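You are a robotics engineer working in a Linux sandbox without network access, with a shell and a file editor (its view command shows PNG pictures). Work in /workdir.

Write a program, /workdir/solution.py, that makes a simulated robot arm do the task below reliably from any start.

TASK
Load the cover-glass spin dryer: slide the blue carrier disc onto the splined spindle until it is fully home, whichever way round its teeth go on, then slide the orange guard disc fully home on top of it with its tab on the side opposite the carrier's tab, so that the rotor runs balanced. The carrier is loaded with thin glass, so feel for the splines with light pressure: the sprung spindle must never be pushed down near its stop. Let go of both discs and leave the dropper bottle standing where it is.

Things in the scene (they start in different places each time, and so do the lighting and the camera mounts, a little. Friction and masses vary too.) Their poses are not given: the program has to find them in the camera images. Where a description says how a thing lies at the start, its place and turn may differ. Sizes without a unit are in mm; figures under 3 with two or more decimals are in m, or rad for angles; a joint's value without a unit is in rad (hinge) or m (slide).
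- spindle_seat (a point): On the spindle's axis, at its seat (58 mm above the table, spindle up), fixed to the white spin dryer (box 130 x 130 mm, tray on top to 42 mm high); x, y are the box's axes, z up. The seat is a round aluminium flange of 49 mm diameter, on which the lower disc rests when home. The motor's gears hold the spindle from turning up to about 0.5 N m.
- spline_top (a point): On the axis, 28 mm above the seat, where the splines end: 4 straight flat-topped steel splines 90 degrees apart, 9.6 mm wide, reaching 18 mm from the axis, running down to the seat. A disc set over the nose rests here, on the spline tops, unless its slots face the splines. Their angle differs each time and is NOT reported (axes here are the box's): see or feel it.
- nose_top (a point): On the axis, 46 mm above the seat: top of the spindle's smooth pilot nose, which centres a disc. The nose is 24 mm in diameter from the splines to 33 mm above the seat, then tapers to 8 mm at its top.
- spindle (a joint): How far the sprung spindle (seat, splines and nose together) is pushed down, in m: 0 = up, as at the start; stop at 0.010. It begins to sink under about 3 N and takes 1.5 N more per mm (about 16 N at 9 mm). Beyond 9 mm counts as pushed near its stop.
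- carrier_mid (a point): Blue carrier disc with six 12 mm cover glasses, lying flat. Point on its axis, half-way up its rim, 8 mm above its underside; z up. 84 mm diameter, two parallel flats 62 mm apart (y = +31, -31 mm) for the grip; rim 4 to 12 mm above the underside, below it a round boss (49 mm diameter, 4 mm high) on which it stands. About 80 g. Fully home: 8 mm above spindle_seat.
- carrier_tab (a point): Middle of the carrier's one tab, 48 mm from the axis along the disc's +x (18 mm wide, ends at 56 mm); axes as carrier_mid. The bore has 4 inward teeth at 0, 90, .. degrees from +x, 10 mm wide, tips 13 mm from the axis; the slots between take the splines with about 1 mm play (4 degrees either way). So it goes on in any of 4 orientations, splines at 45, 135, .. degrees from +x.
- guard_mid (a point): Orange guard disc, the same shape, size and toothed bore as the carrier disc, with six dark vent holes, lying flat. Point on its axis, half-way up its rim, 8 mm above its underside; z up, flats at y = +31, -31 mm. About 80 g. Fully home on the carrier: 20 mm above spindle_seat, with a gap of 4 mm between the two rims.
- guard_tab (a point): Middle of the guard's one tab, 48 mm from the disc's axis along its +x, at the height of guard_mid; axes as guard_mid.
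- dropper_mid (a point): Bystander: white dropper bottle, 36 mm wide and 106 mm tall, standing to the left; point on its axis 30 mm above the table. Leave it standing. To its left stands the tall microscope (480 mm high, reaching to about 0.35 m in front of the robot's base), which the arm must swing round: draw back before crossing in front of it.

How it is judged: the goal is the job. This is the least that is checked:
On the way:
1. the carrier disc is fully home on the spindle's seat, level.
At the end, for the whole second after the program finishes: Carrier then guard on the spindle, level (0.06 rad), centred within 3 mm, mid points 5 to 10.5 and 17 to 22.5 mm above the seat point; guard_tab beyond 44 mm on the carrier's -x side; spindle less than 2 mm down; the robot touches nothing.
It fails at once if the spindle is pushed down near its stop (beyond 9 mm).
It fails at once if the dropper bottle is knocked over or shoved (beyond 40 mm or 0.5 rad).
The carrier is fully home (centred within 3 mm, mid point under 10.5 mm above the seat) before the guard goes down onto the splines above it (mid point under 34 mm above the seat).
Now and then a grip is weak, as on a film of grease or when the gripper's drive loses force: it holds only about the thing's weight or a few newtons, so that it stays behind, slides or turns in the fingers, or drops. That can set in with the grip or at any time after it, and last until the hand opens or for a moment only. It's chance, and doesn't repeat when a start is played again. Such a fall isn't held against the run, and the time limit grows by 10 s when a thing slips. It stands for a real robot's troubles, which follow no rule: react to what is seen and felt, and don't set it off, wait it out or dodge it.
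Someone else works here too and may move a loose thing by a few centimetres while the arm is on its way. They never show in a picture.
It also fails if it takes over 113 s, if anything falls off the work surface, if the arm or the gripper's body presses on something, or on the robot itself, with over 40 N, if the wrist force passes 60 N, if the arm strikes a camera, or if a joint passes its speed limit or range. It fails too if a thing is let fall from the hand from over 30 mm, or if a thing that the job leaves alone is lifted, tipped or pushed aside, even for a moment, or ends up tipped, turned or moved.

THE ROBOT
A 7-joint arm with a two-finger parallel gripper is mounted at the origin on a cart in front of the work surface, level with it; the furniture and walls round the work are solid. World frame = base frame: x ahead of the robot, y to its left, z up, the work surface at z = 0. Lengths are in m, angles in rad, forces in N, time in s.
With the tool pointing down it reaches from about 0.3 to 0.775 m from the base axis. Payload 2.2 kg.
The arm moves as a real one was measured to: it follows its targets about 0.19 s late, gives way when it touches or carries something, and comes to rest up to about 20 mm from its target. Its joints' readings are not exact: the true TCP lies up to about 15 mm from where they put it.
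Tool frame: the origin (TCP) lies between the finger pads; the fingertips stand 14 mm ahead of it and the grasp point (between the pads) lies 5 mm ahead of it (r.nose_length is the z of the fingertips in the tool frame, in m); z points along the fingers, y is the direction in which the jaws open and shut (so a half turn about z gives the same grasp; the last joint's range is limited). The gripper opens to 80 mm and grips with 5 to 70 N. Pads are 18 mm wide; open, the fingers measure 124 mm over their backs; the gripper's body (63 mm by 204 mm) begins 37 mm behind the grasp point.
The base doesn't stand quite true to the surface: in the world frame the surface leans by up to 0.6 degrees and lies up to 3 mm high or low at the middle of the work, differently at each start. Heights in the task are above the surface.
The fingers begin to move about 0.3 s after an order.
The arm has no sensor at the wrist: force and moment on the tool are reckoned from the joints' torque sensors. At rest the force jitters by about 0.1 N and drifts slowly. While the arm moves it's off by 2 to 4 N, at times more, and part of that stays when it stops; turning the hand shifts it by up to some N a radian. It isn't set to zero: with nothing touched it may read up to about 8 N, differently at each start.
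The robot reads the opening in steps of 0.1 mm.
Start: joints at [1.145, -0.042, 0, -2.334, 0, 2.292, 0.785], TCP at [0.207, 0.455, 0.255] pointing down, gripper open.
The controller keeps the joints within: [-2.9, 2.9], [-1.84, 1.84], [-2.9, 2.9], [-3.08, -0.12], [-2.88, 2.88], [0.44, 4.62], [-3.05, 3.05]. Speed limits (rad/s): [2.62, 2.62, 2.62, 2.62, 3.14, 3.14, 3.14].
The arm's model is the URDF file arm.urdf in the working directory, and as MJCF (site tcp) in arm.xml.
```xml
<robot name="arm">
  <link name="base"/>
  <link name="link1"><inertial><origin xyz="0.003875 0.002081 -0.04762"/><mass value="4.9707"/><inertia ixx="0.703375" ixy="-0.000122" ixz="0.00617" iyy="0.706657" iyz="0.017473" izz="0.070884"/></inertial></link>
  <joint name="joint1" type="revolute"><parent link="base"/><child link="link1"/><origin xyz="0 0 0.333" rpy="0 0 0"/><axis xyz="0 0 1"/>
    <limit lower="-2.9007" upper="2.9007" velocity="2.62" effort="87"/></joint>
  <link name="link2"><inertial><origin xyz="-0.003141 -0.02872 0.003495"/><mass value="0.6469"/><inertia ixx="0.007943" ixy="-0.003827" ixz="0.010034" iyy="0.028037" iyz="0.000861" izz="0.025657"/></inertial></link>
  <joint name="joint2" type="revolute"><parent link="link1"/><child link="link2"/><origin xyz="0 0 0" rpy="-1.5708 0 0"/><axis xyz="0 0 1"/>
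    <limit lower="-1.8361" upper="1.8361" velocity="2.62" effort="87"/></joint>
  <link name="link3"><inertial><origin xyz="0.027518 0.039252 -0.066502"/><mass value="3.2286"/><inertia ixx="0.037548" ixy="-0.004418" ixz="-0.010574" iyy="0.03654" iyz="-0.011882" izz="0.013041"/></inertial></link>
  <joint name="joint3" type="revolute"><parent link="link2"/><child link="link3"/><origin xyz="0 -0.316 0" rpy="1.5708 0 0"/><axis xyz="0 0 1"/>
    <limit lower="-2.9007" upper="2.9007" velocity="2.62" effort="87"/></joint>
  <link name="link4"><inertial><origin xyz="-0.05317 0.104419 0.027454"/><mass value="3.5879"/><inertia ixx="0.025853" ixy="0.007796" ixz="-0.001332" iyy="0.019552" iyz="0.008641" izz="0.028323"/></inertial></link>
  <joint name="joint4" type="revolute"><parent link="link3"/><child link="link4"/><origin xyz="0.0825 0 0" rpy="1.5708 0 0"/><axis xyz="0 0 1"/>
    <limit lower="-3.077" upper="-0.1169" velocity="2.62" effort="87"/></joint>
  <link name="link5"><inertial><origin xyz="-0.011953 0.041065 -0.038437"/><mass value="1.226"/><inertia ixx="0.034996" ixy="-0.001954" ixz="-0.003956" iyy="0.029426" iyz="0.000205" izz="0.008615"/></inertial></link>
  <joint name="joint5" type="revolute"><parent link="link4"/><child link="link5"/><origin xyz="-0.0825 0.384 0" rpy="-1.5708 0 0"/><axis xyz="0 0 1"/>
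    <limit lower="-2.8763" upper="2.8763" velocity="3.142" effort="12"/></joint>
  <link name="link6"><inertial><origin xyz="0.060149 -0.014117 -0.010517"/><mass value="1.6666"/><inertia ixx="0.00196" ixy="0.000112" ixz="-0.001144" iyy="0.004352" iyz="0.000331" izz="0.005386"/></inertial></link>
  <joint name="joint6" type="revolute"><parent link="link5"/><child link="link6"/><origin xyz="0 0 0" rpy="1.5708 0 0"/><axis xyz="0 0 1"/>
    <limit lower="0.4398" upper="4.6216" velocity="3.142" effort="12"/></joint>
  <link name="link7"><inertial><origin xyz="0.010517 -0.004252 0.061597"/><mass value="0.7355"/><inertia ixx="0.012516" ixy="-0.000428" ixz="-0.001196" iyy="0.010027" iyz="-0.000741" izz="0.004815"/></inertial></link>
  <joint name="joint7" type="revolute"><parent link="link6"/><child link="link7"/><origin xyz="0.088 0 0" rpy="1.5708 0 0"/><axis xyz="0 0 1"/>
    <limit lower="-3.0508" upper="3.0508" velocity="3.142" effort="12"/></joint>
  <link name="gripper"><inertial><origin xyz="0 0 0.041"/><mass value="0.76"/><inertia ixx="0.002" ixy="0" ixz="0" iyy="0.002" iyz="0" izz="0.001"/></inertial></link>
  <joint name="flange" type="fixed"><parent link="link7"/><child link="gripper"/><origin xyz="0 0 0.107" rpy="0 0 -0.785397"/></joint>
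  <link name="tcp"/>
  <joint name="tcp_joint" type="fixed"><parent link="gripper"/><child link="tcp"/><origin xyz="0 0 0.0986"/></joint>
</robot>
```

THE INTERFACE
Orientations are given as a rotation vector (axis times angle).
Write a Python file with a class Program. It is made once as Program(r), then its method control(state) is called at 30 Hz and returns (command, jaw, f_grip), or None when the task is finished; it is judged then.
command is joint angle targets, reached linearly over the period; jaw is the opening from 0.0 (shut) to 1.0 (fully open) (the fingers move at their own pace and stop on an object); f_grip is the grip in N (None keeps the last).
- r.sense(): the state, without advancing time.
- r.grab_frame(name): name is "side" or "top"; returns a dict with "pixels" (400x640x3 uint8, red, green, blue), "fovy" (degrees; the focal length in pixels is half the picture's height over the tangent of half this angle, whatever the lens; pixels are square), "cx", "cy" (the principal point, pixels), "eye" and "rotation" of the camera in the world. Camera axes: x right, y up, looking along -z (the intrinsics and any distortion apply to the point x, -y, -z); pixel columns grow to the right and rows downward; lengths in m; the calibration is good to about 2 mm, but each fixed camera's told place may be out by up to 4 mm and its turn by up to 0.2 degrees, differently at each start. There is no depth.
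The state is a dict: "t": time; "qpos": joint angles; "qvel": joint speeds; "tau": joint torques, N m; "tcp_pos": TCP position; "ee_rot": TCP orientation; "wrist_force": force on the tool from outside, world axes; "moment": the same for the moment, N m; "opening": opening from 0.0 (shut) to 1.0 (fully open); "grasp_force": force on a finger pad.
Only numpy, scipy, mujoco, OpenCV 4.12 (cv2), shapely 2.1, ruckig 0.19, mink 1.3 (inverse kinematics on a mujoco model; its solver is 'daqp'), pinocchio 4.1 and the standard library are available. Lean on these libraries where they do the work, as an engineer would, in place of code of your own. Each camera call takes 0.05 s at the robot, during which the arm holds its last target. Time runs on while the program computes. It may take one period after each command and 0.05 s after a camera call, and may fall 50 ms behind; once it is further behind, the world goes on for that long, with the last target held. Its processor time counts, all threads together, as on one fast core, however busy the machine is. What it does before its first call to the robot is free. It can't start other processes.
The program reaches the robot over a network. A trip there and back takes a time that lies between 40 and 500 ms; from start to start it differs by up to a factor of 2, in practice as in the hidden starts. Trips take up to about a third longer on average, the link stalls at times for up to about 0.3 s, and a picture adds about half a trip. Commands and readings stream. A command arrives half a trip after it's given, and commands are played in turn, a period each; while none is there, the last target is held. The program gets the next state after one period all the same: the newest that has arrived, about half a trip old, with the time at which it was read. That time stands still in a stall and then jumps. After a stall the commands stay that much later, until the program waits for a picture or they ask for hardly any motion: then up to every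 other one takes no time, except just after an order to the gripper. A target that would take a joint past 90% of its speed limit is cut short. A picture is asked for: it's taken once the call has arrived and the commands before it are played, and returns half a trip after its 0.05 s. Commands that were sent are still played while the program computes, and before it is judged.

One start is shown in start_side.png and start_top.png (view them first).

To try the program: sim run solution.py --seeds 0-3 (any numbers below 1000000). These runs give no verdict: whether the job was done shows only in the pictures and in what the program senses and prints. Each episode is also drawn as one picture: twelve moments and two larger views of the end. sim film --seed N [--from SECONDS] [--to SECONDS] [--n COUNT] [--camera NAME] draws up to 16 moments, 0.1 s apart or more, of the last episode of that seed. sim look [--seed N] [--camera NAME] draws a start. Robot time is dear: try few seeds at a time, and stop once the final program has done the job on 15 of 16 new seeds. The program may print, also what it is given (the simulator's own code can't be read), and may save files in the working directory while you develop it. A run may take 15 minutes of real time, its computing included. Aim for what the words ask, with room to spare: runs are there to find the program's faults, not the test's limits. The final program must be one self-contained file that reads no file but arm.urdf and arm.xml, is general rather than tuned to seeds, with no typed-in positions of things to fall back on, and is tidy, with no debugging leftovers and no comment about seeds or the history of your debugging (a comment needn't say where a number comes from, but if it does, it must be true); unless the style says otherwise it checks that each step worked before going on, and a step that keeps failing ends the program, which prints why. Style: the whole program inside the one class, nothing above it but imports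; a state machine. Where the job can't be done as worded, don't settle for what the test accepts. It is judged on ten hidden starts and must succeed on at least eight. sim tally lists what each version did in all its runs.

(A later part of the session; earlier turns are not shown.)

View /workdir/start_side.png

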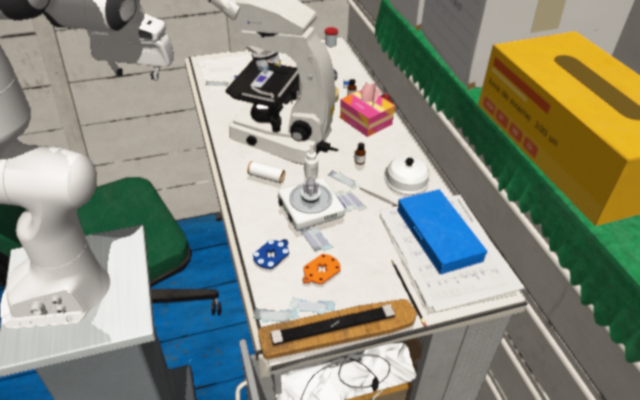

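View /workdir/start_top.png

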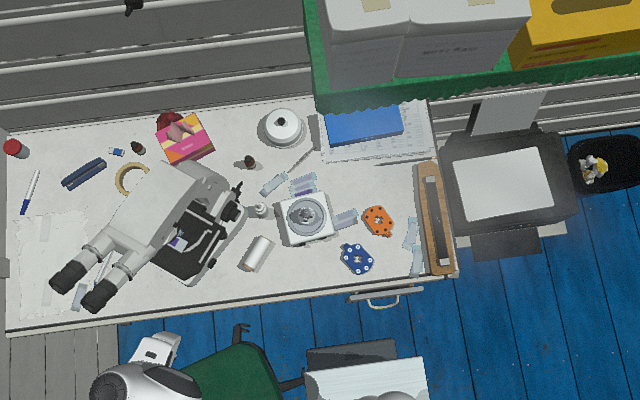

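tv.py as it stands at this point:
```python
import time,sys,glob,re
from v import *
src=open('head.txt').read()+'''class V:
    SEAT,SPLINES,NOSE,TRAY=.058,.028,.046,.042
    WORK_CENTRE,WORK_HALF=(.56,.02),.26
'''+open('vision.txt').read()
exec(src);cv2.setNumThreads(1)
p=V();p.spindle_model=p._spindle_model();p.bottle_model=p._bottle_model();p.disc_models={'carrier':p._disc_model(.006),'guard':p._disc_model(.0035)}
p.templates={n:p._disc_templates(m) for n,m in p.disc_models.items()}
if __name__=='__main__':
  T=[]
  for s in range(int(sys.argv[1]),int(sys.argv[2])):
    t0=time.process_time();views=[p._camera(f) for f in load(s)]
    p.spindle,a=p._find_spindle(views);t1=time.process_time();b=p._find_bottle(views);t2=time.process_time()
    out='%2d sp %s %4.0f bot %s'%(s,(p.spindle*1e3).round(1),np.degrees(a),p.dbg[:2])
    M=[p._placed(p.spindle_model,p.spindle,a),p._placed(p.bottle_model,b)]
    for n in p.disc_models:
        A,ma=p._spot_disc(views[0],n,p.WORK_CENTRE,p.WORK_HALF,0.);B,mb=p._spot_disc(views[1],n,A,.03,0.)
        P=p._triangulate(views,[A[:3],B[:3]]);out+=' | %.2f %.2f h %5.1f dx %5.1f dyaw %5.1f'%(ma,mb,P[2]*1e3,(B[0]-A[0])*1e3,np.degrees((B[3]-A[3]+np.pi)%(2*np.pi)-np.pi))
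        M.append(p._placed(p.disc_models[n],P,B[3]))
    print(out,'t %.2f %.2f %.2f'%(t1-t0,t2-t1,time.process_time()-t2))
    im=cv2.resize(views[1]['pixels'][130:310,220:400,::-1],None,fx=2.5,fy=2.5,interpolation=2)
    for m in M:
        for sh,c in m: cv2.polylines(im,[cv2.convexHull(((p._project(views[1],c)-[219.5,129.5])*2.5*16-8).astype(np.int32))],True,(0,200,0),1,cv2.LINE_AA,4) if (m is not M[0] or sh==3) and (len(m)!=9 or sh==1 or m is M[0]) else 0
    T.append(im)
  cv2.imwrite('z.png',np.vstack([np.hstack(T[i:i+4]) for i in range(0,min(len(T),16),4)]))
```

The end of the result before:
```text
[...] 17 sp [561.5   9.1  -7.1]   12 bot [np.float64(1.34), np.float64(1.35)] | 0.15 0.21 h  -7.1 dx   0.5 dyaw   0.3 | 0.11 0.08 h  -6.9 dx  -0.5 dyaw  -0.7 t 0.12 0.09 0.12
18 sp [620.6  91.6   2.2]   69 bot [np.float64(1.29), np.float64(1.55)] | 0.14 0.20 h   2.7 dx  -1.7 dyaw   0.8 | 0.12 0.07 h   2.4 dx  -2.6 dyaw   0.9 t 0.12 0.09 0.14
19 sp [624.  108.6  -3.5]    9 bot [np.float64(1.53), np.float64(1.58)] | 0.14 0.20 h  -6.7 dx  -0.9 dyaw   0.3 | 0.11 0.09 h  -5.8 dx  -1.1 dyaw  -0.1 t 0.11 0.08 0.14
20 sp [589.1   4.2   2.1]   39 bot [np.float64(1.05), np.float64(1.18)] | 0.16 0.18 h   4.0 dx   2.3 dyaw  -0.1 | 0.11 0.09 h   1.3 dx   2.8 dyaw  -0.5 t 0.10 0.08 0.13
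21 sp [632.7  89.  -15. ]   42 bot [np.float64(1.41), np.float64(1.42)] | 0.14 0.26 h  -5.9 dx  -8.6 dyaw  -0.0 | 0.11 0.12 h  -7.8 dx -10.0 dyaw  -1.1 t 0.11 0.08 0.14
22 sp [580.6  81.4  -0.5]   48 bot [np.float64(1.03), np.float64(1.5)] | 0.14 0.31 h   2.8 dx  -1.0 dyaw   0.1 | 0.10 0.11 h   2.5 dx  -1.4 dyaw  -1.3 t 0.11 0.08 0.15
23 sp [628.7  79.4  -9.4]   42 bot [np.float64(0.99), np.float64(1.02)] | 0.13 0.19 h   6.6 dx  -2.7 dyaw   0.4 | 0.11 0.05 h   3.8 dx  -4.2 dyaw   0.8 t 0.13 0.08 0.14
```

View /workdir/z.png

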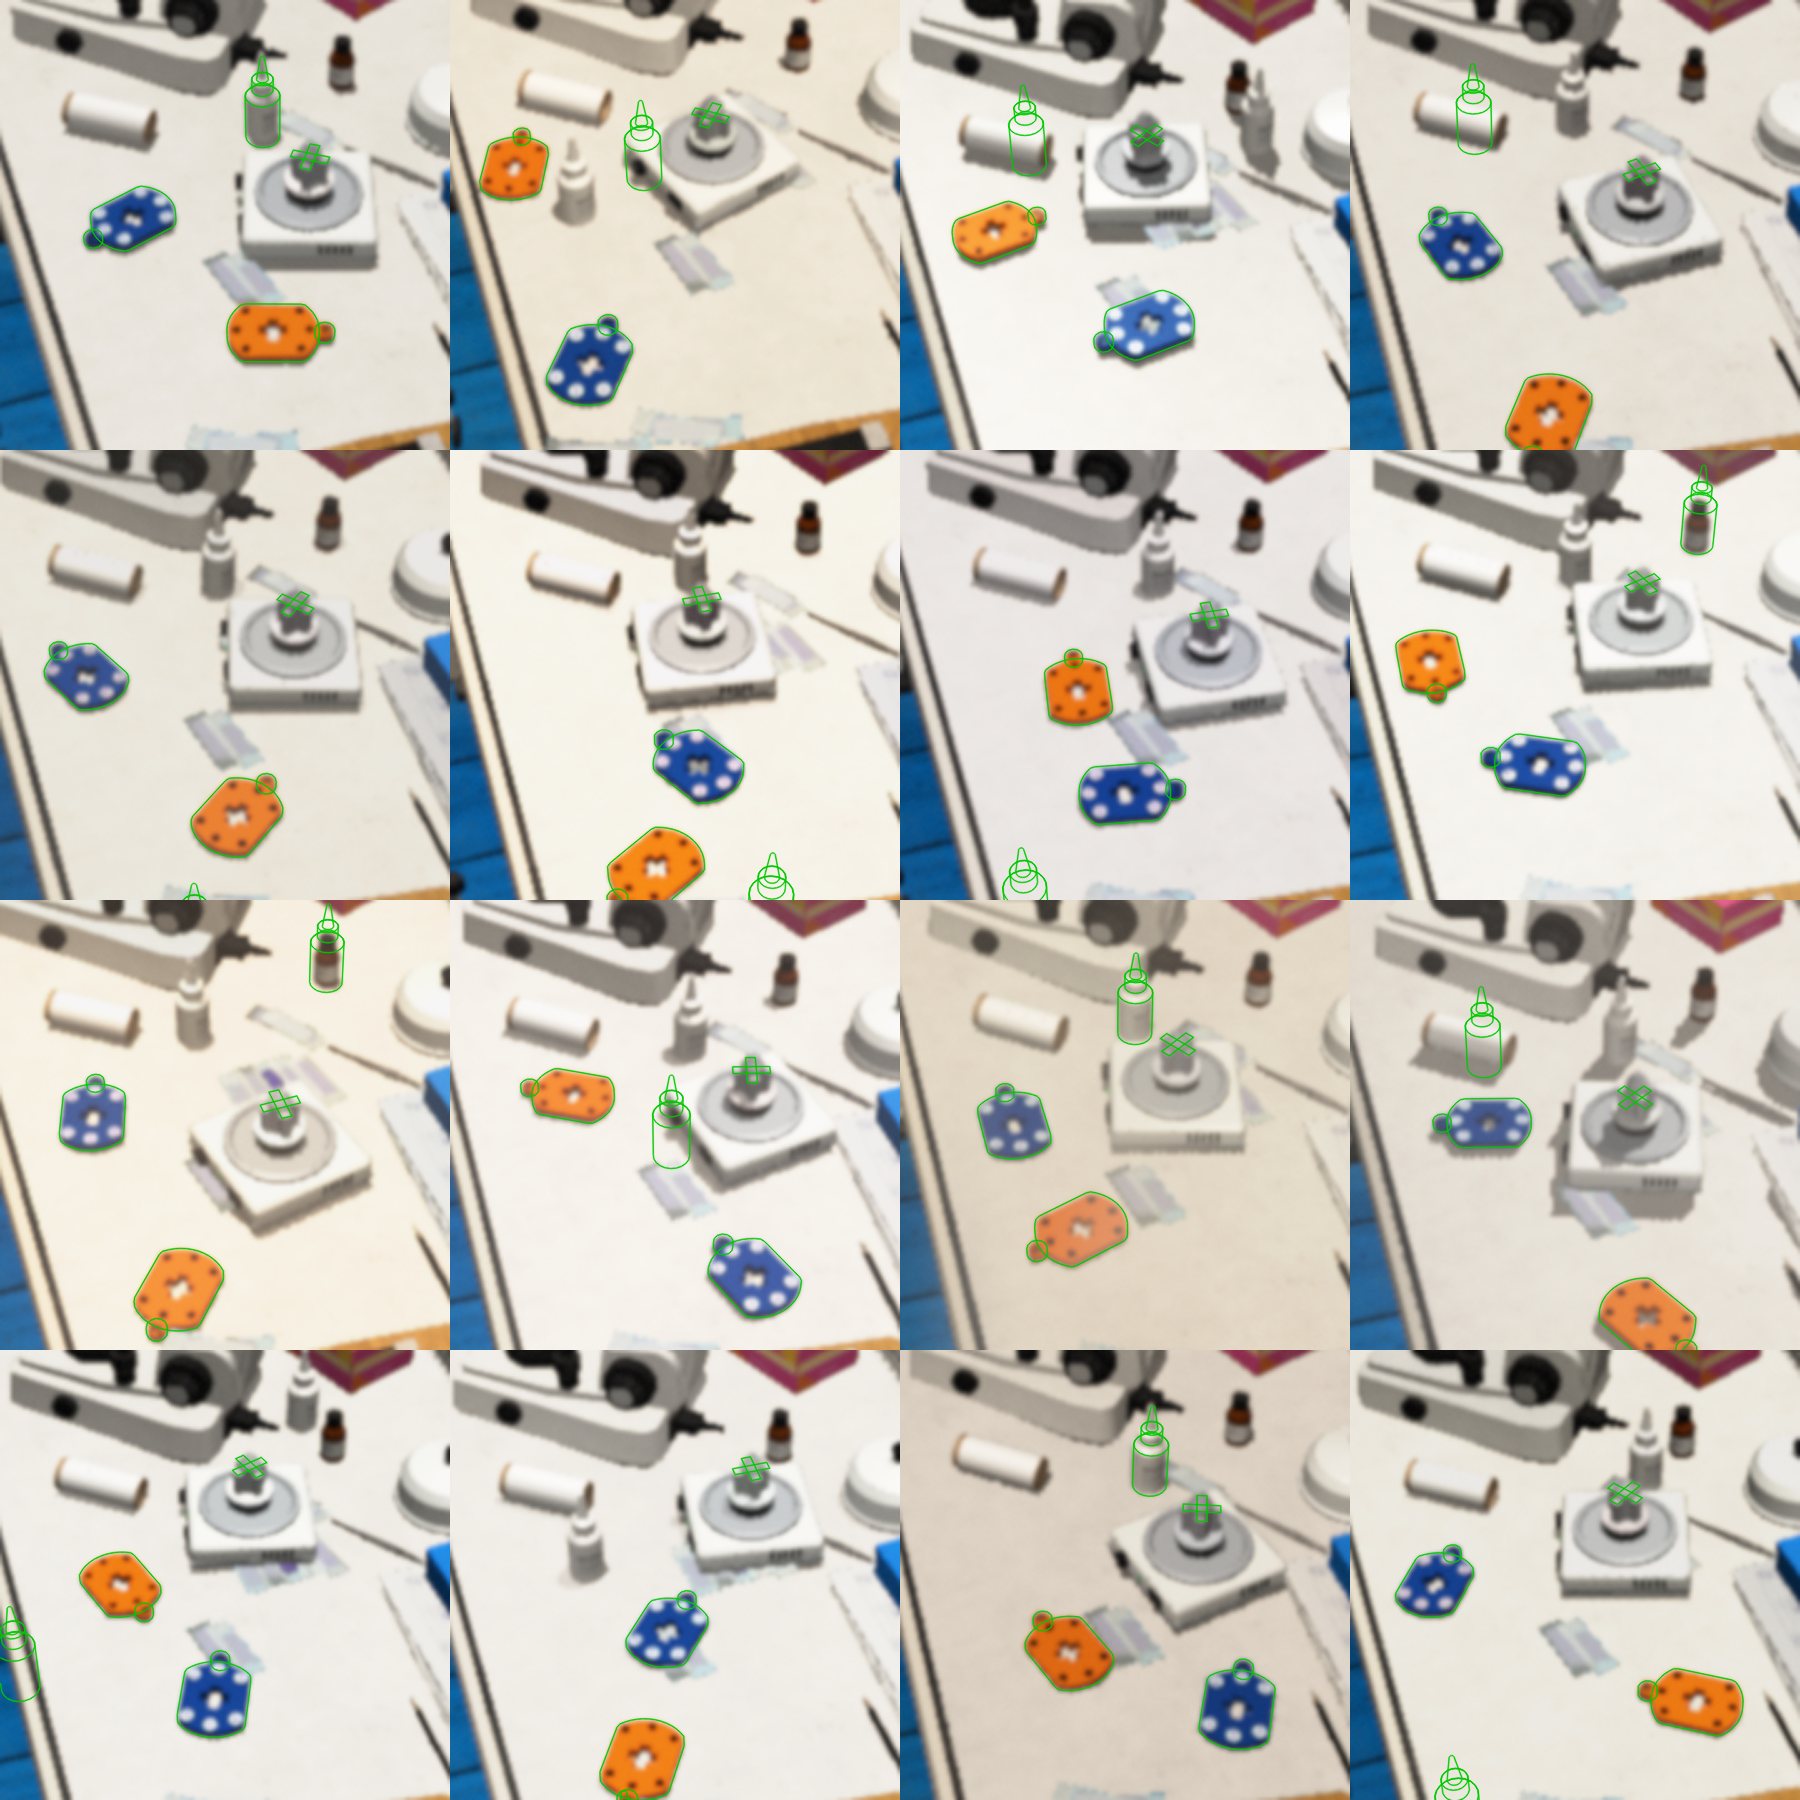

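```bash
cd /workdir; python - <<'E'
import re
s=open('vision.txt').read()
a=s.index('    def _ring_score');b=s.index('    # ------------------------------------------------------------------ shape')
s=s[:a]+'''    def _edge_score(self, cam, curves, places):
        """How well the picture's edges run along the curves when these are moved to each of the places."""
        middle, total, count = places.mean(0), np.zeros(len(places)), 0
        for curve in curves:
            for (du, dv), point in zip(np.diff(self._project(cam, curve + middle), axis=0), (curve[1:] + curve[:-1]) / 2):
                pixels = self._project(cam, places + point).astype(np.float32)[None]
                edges = cv2.remap(cam["edges"], pixels, None, cv2.INTER_LINEAR)[0]
                total += edges @ [dv * dv - du * du, -2 * du * dv] / (du * du + dv * dv)
                count += 1
        return total / count

    @staticmethod
    def _grid(centre, half, step, z):
        span = np.arange(-half, half + step / 2, step)
        x, y = np.meshgrid(centre[0] + span, centre[1] + span)
        return np.dstack([x, y, np.full_like(x, z)])

    def _best_place(self, cam, curves, centre, half, step):
        places = self._grid(centre, half, step, centre[2]).reshape(-1, 3)
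        score = self._edge_score(cam, curves, places)
        return places[score.argmax()], score.max()

'''+s[b:]
s=s.replace('''        span = np.arange(-half, half + step / 2, step)
        x, y = np.meshgrid(centre[0] + span, centre[1] + span)
        places = np.dstack([x, y, np.full_like(x, z)])
''','''        places = self._grid(centre, half, step, z)
''')
s=s.replace('''        return dict(frame, axes''','''        gx, gy = (cv2.Sobel(np.log(grey + 10), -1, dx, 1 - dx) for dx in (1, 0))
        edges = np.dstack([gx * gx - gy * gy, 2 * gx * gy]) / (gx * gx + gy * gy + 0.04)[..., None]
        return dict(frame, edges=edges, axes''')
s=s.replace('''    @staticmethod
    def _block''','''    def _circle(self, radius, z, sides):
        points = self._drum(radius, [z], sides=sides)
        return np.vstack([points, points[:1]])

    @staticmethod
    def _block''')
a=s.index('    def _find_spindle');b=s.index('    def _spot_disc')
s=s[:a]+'''    def _find_spindle(self, views):
        """The foot of the spindle's axis on the table, from the rim of the tray round it, or None."""
        rim = [self._circle(RR, ZZ, 40), self._circle(R2, 0.040, 28)]
        centre, half, feet = np.r_[self.WORK_CENTRE, 0.0], self.WORK_HALF, []
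        for cam in views:
            centre, _ = self._best_place(cam, rim, centre, half, 0.003)
            foot, score = self._best_place(cam, rim, centre, 0.004, 0.0004)
            self.sc = score
            if score < 0.15:
                return None
            feet.append(foot + [0, 0, ZZ])
            half = 0.024
        return self._triangulate(views, feet) - [0, 0, ZZ], feet

    def _find_splines(self, views):
        """The angle of a spline."""
        angles = np.radians(np.arange(0, 90, 2))
        misfit = np.zeros(len(angles))
        for cam in views:
            def build(p):
                return self._placed(self.spindle_model, [p[0], p[1], self.spindle[2]], p[2])

            fits = [self._fit([cam], "grey", build, [*self.spindle[:2], a], [0.001, 0.001, 0.08], 3, rounds=8)
                    for a in angles[::15]]
            xy = min(fits, key=lambda fit: fit[1])[0][:2]
            compare = self._comparer(cam, "grey", build([*xy, 0.0]), 3)
            misfit += np.log([np.sum(compare(build([*xy, a]))[0] ** 2) for a in angles])
        return angles[(misfit + 0.8 * (np.roll(misfit, 1) + np.roll(misfit, -1))).argmin()]

    def _find_bottle(self, views):
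        """The foot of the dropper bottle, from its rings seen from above and its flanks seen from the side."""
        top, side = views
        sight = np.r_[self.WORK_CENTRE, 0.0] - side["eye"]
        across = np.array([-sight[1], sight[0], 0.0]) / np.hypot(*sight[:2])
        flanks = [across * r + np.outer(np.linspace(0.0, 0.056, 7), [0, 0, 1]) for r in (-0.018, 0.018)]
        rings = [self._circle(0.018, 0.056, 16), self._circle(0.010, 0.076, 10)]
        places = self._grid(self.WORK_CENTRE, self.WORK_HALF + 0.04, 0.0035, self.spindle[2]).reshape(-1, 3)
        places = places[np.linalg.norm(places - self.spindle, axis=1) > 0.075]
        score = self._edge_score(top, rings, places)
        found = []
        for _ in range(8):
            centre, _ = self._best_place(top, rings, places[score.argmax()], 0.003, 0.001)
            score[np.linalg.norm(places - centre, axis=1) < 0.025] = -1
            in_top = _
            foot, in_side = self._best_place(side, flanks + rings, centre + self.skew, 0.006, 0.002)
            found.append((in_top + in_side, foot))
        self.dbg = [round(float(x), 2) for x in sorted([f[0] for f in found])[::-1]]
        return max(found, key=lambda f: f[0])[1]

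'''+s[b:]
open('vision.txt','w').write(s)
t=open('tv.py').read()
t=t.replace("exec(src)","RR,ZZ,R2=.054,.039,.047;exec(src)").replace("p.spindle,a=p._find_spindle(views);","p.spindle,ft=p._find_spindle(views);p.skew=p.spindle+[0,0,ZZ]-p._along_ray(views[0],ft[0],p.spindle[2]+ZZ);a=p._find_splines(views);").replace("out='%2d sp %s %4.0f bot %s'%(s,(p.spindle*1e3).round(1),","out='%2d sc %.2f dx %4.1f h %5.1f %4.0f bot %s'%(s,p.sc,(ft[1]-ft[0])[0]*1e3,p.spindle[2]*1e3,")
open('tv.py','w').write(t)
E
sed -i 's/pixels = self._project(cam, places + point).astype(np.float32)\[None\]/pixels = self._project(cam, places + point).astype(np.float32)[None]/' vision.txt; OMP_NUM_THREADS=1 python tv.py 0 24
```

View /workdir/z.png

```text
 0 sc 0.77 dx -4.4 h   1.3   56 bot [0.97, 0.91] | 0.12 0.20 h   3.8 dx  -4.4 dyaw   0.4 | 0.11 0.09 h   1.9 dx  -4.8 dyaw  -1.1 t 0.20 0.04 0.13
 1 sc 0.63 dx  3.8 h  -8.3   50 bot [1.05, 0.89] | 0.13 0.23 h  -6.5 dx   4.8 dyaw  -0.2 | 0.11 0.09 h  -7.3 dx   4.9 dyaw  -0.6 t 0.18 0.04 0.15
 2 sc 0.70 dx -0.4 h   3.3   28 bot [0.98, 0.84] | 0.13 0.21 h   4.6 dx  -1.5 dyaw   0.7 | 0.11 0.09 h   3.4 dx  -1.6 dyaw   2.2 t 0.21 0.04 0.15
 3 sc 0.67 dx  0.0 h  -6.0   10 bot [1.19, 1.02] | 0.14 0.24 h  -3.6 dx   1.4 dyaw   0.4 | 0.12 0.13 h  -2.3 dx   1.0 dyaw   0.8 t 0.19 0.04 0.15
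 4 sc 0.68 dx  3.2 h  -2.6   38 bot [1.01, 0.92] | 0.14 0.29 h   1.8 dx   2.7 dyaw   0.9 | 0.11 0.10 h   0.3 dx   4.0 dyaw   0.5 t 0.20 0.04 0.16
 5 sc 0.65 dx  0.6 h  -1.7   88 bot [1.16, 1.01] | 0.15 0.24 h   0.5 dx   0.1 dyaw   0.0 | 0.11 0.11 h  -1.9 dx  -0.3 dyaw   0.9 t 0.17 0.04 0.12
 6 sc 0.67 dx  5.6 h   2.4   84 bot [0.98, 0.89] | 0.16 0.22 h   8.7 dx   2.9 dyaw  -1.1 | 0.12 0.09 h   7.9 dx   2.9 dyaw  -1.1 t 0.19 0.04 0.14
 7 sc 0.65 dx -3.4 h  -0.4   16 bot [1.16, 0.84] | 0.14 0.24 h   0.8 dx  -4.0 dyaw   0.4 | 0.11 0.09 h   1.2 dx  -4.2 dyaw  -0.3 t 0.18 0.04 0.15
 8 sc 0.61 dx  1.8 h  -8.8    0 bot [0.99, 0.85] | 0.14 0.37 h  -4.5 dx   1.9 dyaw  -0.2 | 0.10 0.11 h  -5.6 dx   1.9 dyaw  -0.4 t 0.19 0.04 0.14
 9 sc 0.65 dx -6.6 h  -3.3   74 bot [0.86, 0.83] | 0.14 0.32 h   1.6 dx  -8.6 dyaw   0.1 | 0.11 0.13 h   0.5 dx -10.8 dyaw  -0.7 t 0.17 0.04 0.15
10 sc 0.56 dx  0.2 h   2.4   32 bot [1.06, 0.98] | 0.14 0.28 h   8.5 dx  -1.5 dyaw   0.0 | 0.11 0.17 h   6.8 dx  -1.7 dyaw   0.9 t 0.20 0.04 0.13
11 sc 0.62 dx  6.8 h  -0.4   86 bot [0.89, 0.77] | 0.13 0.28 h   3.4 dx   6.8 dyaw  -0.0 | 0.11 0.10 h   3.4 dx   7.2 dyaw   1.1 t 0.19 0.04 0.14
12 sc 0.66 dx -5.6 h  -1.8   18 bot [1.01, 0.95] | 0.15 0.23 h   0.8 dx  -3.4 dyaw   0.0 | 0.11 0.11 h  -1.5 dx  -4.7 dyaw  -0.1 t 0.18 0.04 0.14
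13 sc 0.63 dx -0.8 h  -3.0   88 bot [1.05, 0.88] | 0.16 0.22 h   1.5 dx  -4.2 dyaw   0.3 | 0.11 0.11 h   0.6 dx  -4.4 dyaw  -0.8 t 0.18 0.04 0.13
14 sc 0.62 dx -1.0 h -11.5   70 bot [1.01, 0.96] | 0.13 0.20 h  -6.7 dx  -0.3 dyaw  -0.3 | 0.11 0.09 h  -8.6 dx  -0.2 dyaw  -0.9 t 0.19 0.04 0.13
15 sc 0.70 dx  1.2 h -10.7   32 bot [1.0, 0.93] | 0.16 0.26 h  -5.3 dx  -0.8 dyaw   1.0 | 0.13 0.11 h  -7.1 dx  -1.8 dyaw   1.1 t 0.19 0.04 0.15
16 sc 0.72 dx  6.2 h  -3.0   52 bot [0.99, 0.89] | 0.14 0.23 h   5.0 dx   2.9 dyaw  -0.3 | 0.11 0.09 h   2.1 dx   2.3 dyaw  -1.1 t 0.19 0.04 0.13
17 sc 0.66 dx -2.2 h -10.1   12 bot [1.0, 0.88] | 0.15 0.21 h  -7.1 dx   0.5 dyaw   0.3 | 0.11 0.08 h  -6.9 dx  -0.5 dyaw  -0.7 t 0.19 0.04 0.12
18 sc 0.67 dx -1.8 h   1.2   70 bot [1.09, 1.03] | 0.14 0.20 h   2.7 dx  -1.7 dyaw   0.8 | 0.12 0.07 h   2.4 dx  -2.6 dyaw   0.9 t 0.19 0.04 0.14
19 sc 0.63 dx -2.8 h  -5.7   10 bot [1.1, 0.97] | 0.14 0.20 h  -6.7 dx  -0.9 dyaw   0.3 | 0.11 0.09 h  -5.8 dx  -1.1 dyaw  -0.1 t 0.18 0.04 0.14
20 sc 0.54 dx -3.4 h  -1.3   40 bot [0.82, 0.59] | 0.16 0.18 h   4.0 dx   2.3 dyaw  -0.1 | 0.11 0.09 h   1.3 dx   2.8 dyaw  -0.5 t 0.18 0.04 0.13
21 sc 0.65 dx -9.4 h -11.3   40 bot [1.11, 0.89] | 0.14 0.26 h  -5.9 dx  -8.6 dyaw  -0.0 | 0.11 0.12 h  -7.8 dx -10.0 dyaw  -1.1 t 0.19 0.04 0.14
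22 sc 0.66 dx  1.4 h  -1.2   48 bot [1.01, 0.91] | 0.14 0.31 h   2.8 dx  -1.0 dyaw   0.1 | 0.10 0.11 h   2.5 dx  -1.4 dyaw  -1.3 t 0.19 0.04 0.16
23 sc 0.69 dx -3.8 h   5.3   48 bot [0.98, 0.88] | 0.13 0.19 h   6.6 dx  -2.7 dyaw   0.4 | 0.11 0.05 h   3.8 dx  -4.2 dyaw   0.8 t 0.21 0.04 0.14
```

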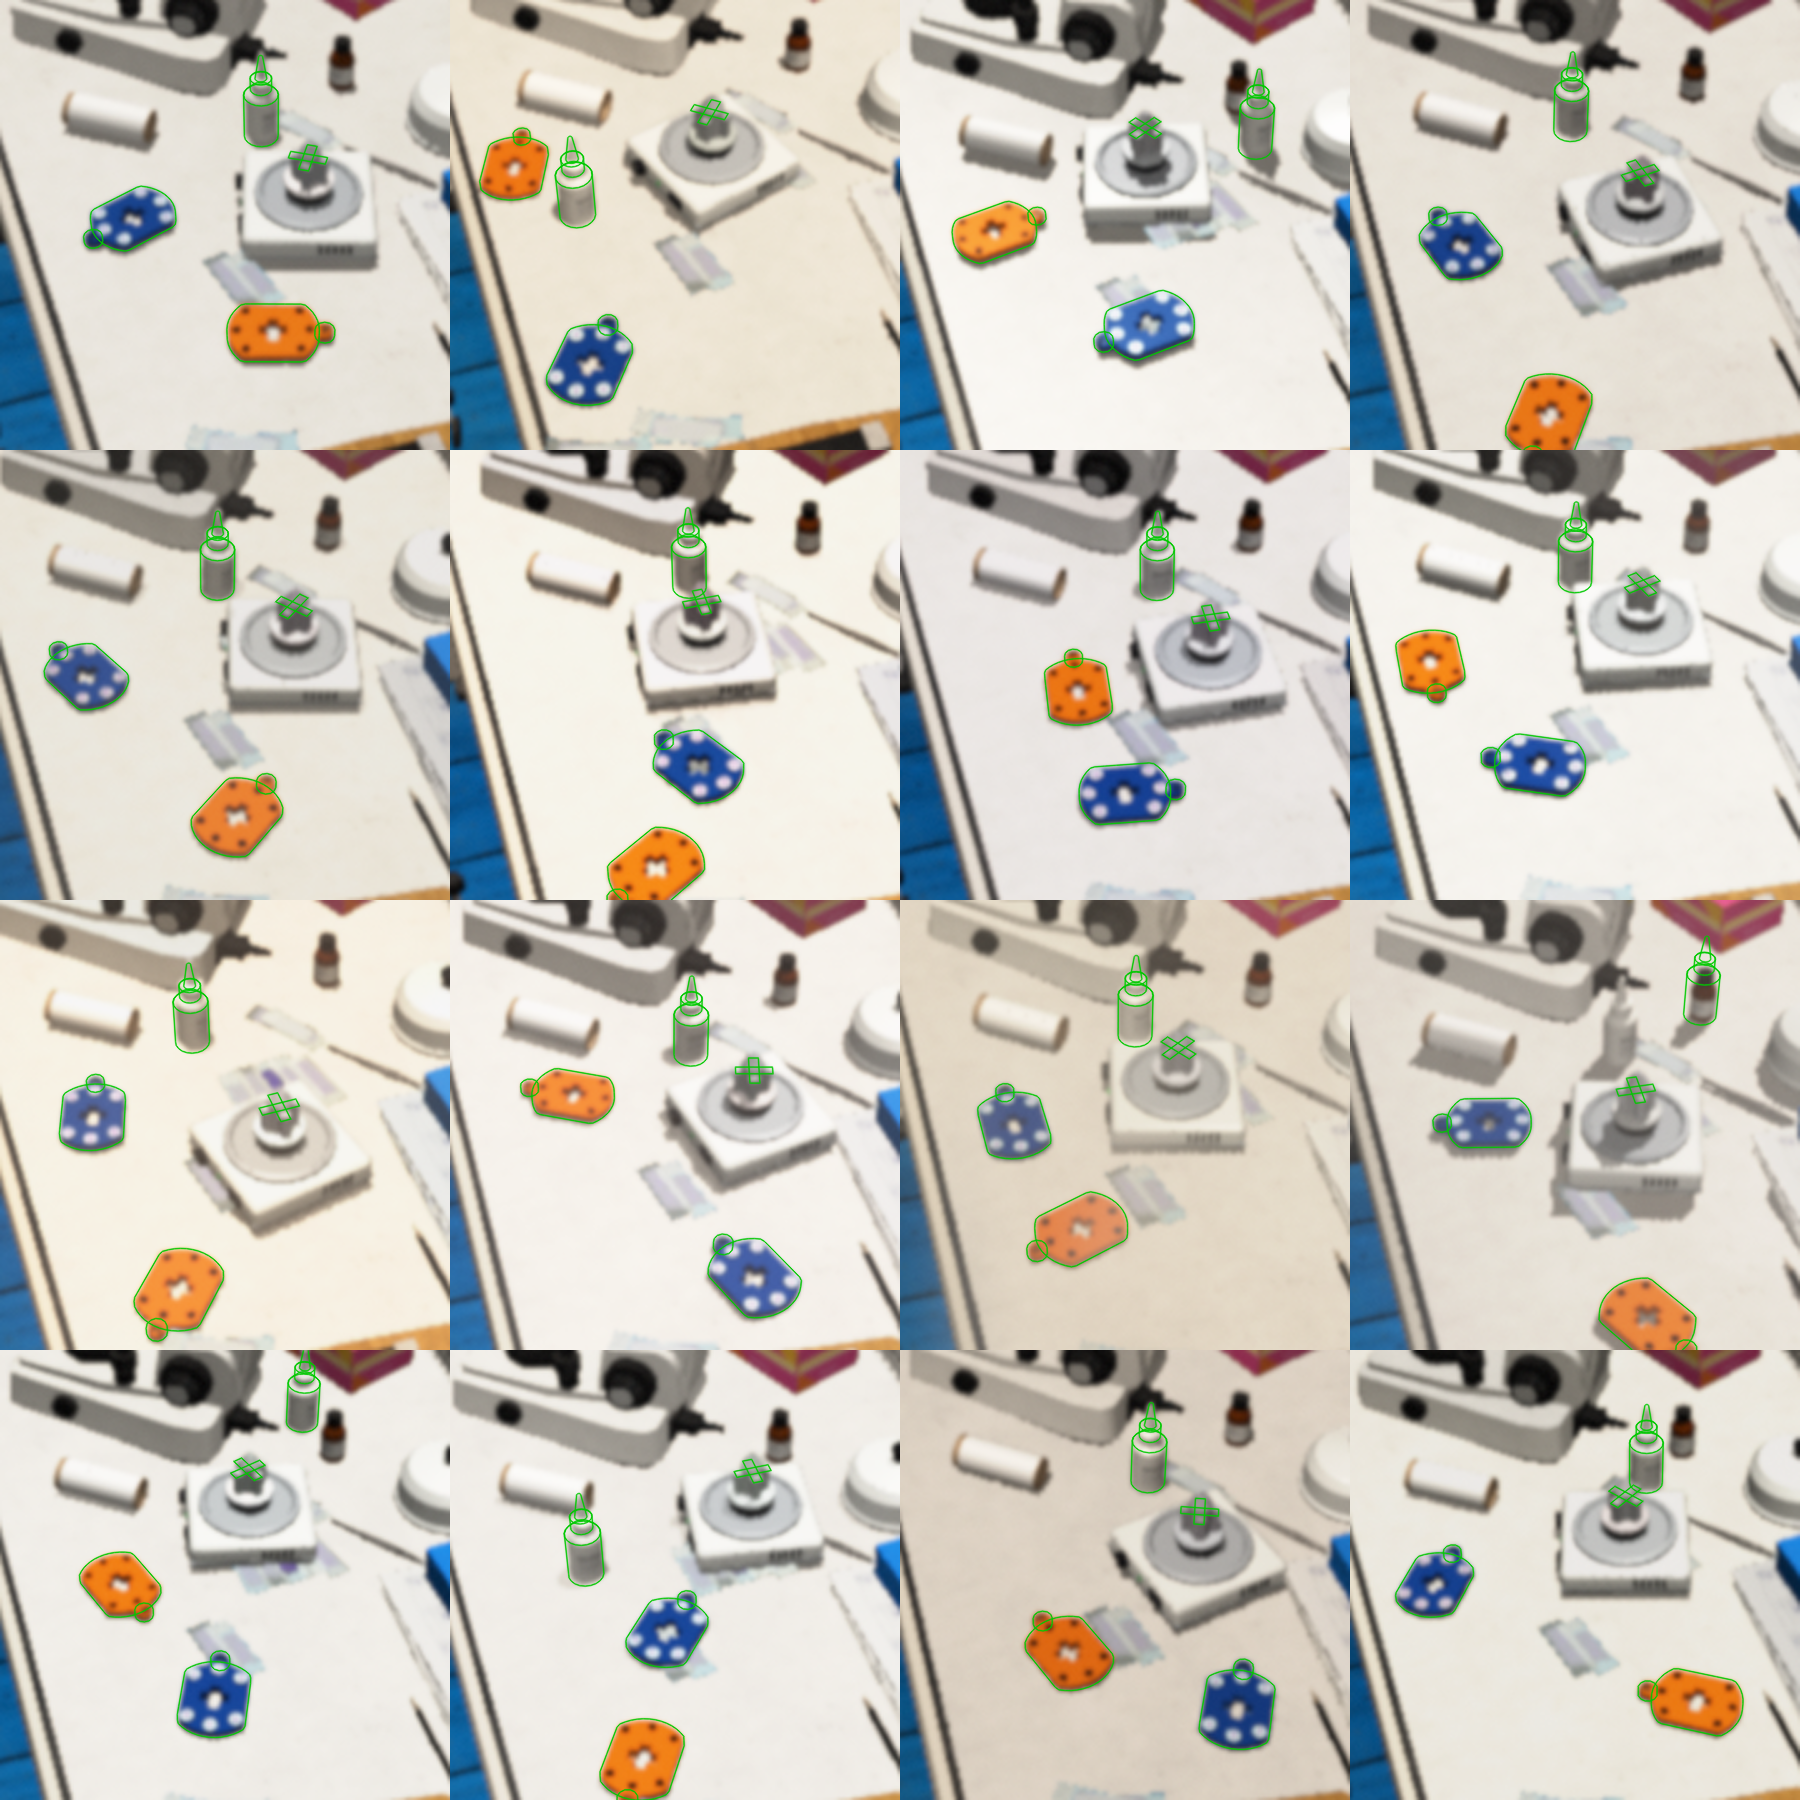

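```bash
cd /workdir; cat > t2.py <<'E'
from tv import *
D=[];prof=[[],[]]
for s in range(24):
    views=[p._camera(f) for f in load(s)];p.spindle,ft=p._find_spindle(views);r=[]
    for n in p.disc_models:
        A,ma=p._spot_disc(views[0],n,p.WORK_CENTRE,p.WORK_HALF,0.);B,mb=p._spot_disc(views[1],n,A,.03,0.)
        r.append([(B-A)[0]-.25*(B-A)[1],p._triangulate(views,[A[:3],B[:3]])[2]])
    D.append((views,ft,np.mean(r,0)))
    for c in (0,1):
        im=rect(views[c],ft[c],.07,.039,.00025,views[c]['grey']);prof[c].append(im/im.mean()*150)
cv2.imwrite('z.png',np.hstack([np.mean(x,0) for x in prof]).clip(0,255))
def ev(name,fn):
    E=[]
    for views,ft,r in D:
        f=[fn(c,views[c],ft[c]) for c in (0,1)];d=f[1]-f[0]
        E.append([d[0]-.25*d[1]-r[0],p._triangulate(views,f)[2]-f[0][2]-r[1]])
    E=np.array(E)*1e3;print(name,E.mean(0),E.std(0),np.abs(E-E.mean(0)).max(0))
def mk(rings,soft):
    def fn(c,cam,f):
        pl=p._grid(f,.005,.0005,0.).reshape(-1,3);sc=p._edge_score(cam,[p._circle(r,z,48) for r,z in rings],pl);w=(sc-sc.max()+soft).clip(0);return w@pl/w.sum()+[0,0,.04]
    return fn
for rings in ([(.054,.039)],[(.053,.039)],[(.055,.039)],[(.054,.039),(.047,.04)],[(.054,.039),(.046,.04)],[(.053,.039),(.045,.04)],[(.046,.04)]):
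    for soft in (.05,.15): ev((rings,soft),mk(rings,soft))
E
python t2.py
```

View /workdir/z.png

```text
([(0.054, 0.039)], 0.05) [ 0.87 -3.36] [0.66 1.48] [1.76 3.23]
([(0.054, 0.039)], 0.15) [ 0.61 -3.36] [0.75 1.5 ] [2.85 3.46]
([(0.053, 0.039)], 0.05) [ 1.06 -3.78] [1.35 1.8 ] [4.87 4.76]
([(0.053, 0.039)], 0.15) [ 0.56 -3.82] [0.88 1.68] [3.33 4.1 ]
([(0.055, 0.039)], 0.05) [ 0.22 -3.03] [0.47 1.28] [1.35 2.73]
([(0.055, 0.039)], 0.15) [ 0.27 -3.03] [0.52 1.42] [1.27 2.86]
([(0.054, 0.039), (0.047, 0.04)], 0.05) [ 1.5  -3.19] [1.49 1.9 ] [3.86 3.61]
([(0.054, 0.039), (0.047, 0.04)], 0.15) [ 0.28 -3.04] [1.39 1.68] [3.6  3.17]
([(0.054, 0.039), (0.046, 0.04)], 0.05) [ 1.49 -3.71] [1.29 1.88] [3.41 4.25]
([(0.054, 0.039), (0.046, 0.04)], 0.15) [ 0.4  -3.33] [1.22 1.54] [3.47 3.12]
([(0.053, 0.039), (0.045, 0.04)], 0.05) [ 0.91 -4.36] [1.14 1.89] [2.76 4.13]
([(0.053, 0.039), (0.045, 0.04)], 0.15) [ 0.15 -3.81] [1.04 1.44] [3.24 3.29]
([(0.046, 0.04)], 0.05) [-1.05 -2.01] [3.8  3.35] [7.57 7.76]
([(0.046, 0.04)], 0.15) [-0.38 -2.8 ] [2.79 2.26] [4.79 3.63]
[ WARN:0@6.353] global loadsave.cpp:1063 imwrite_ Unsupported depth image for selected encoder is fallbacked to CV_8U.
```

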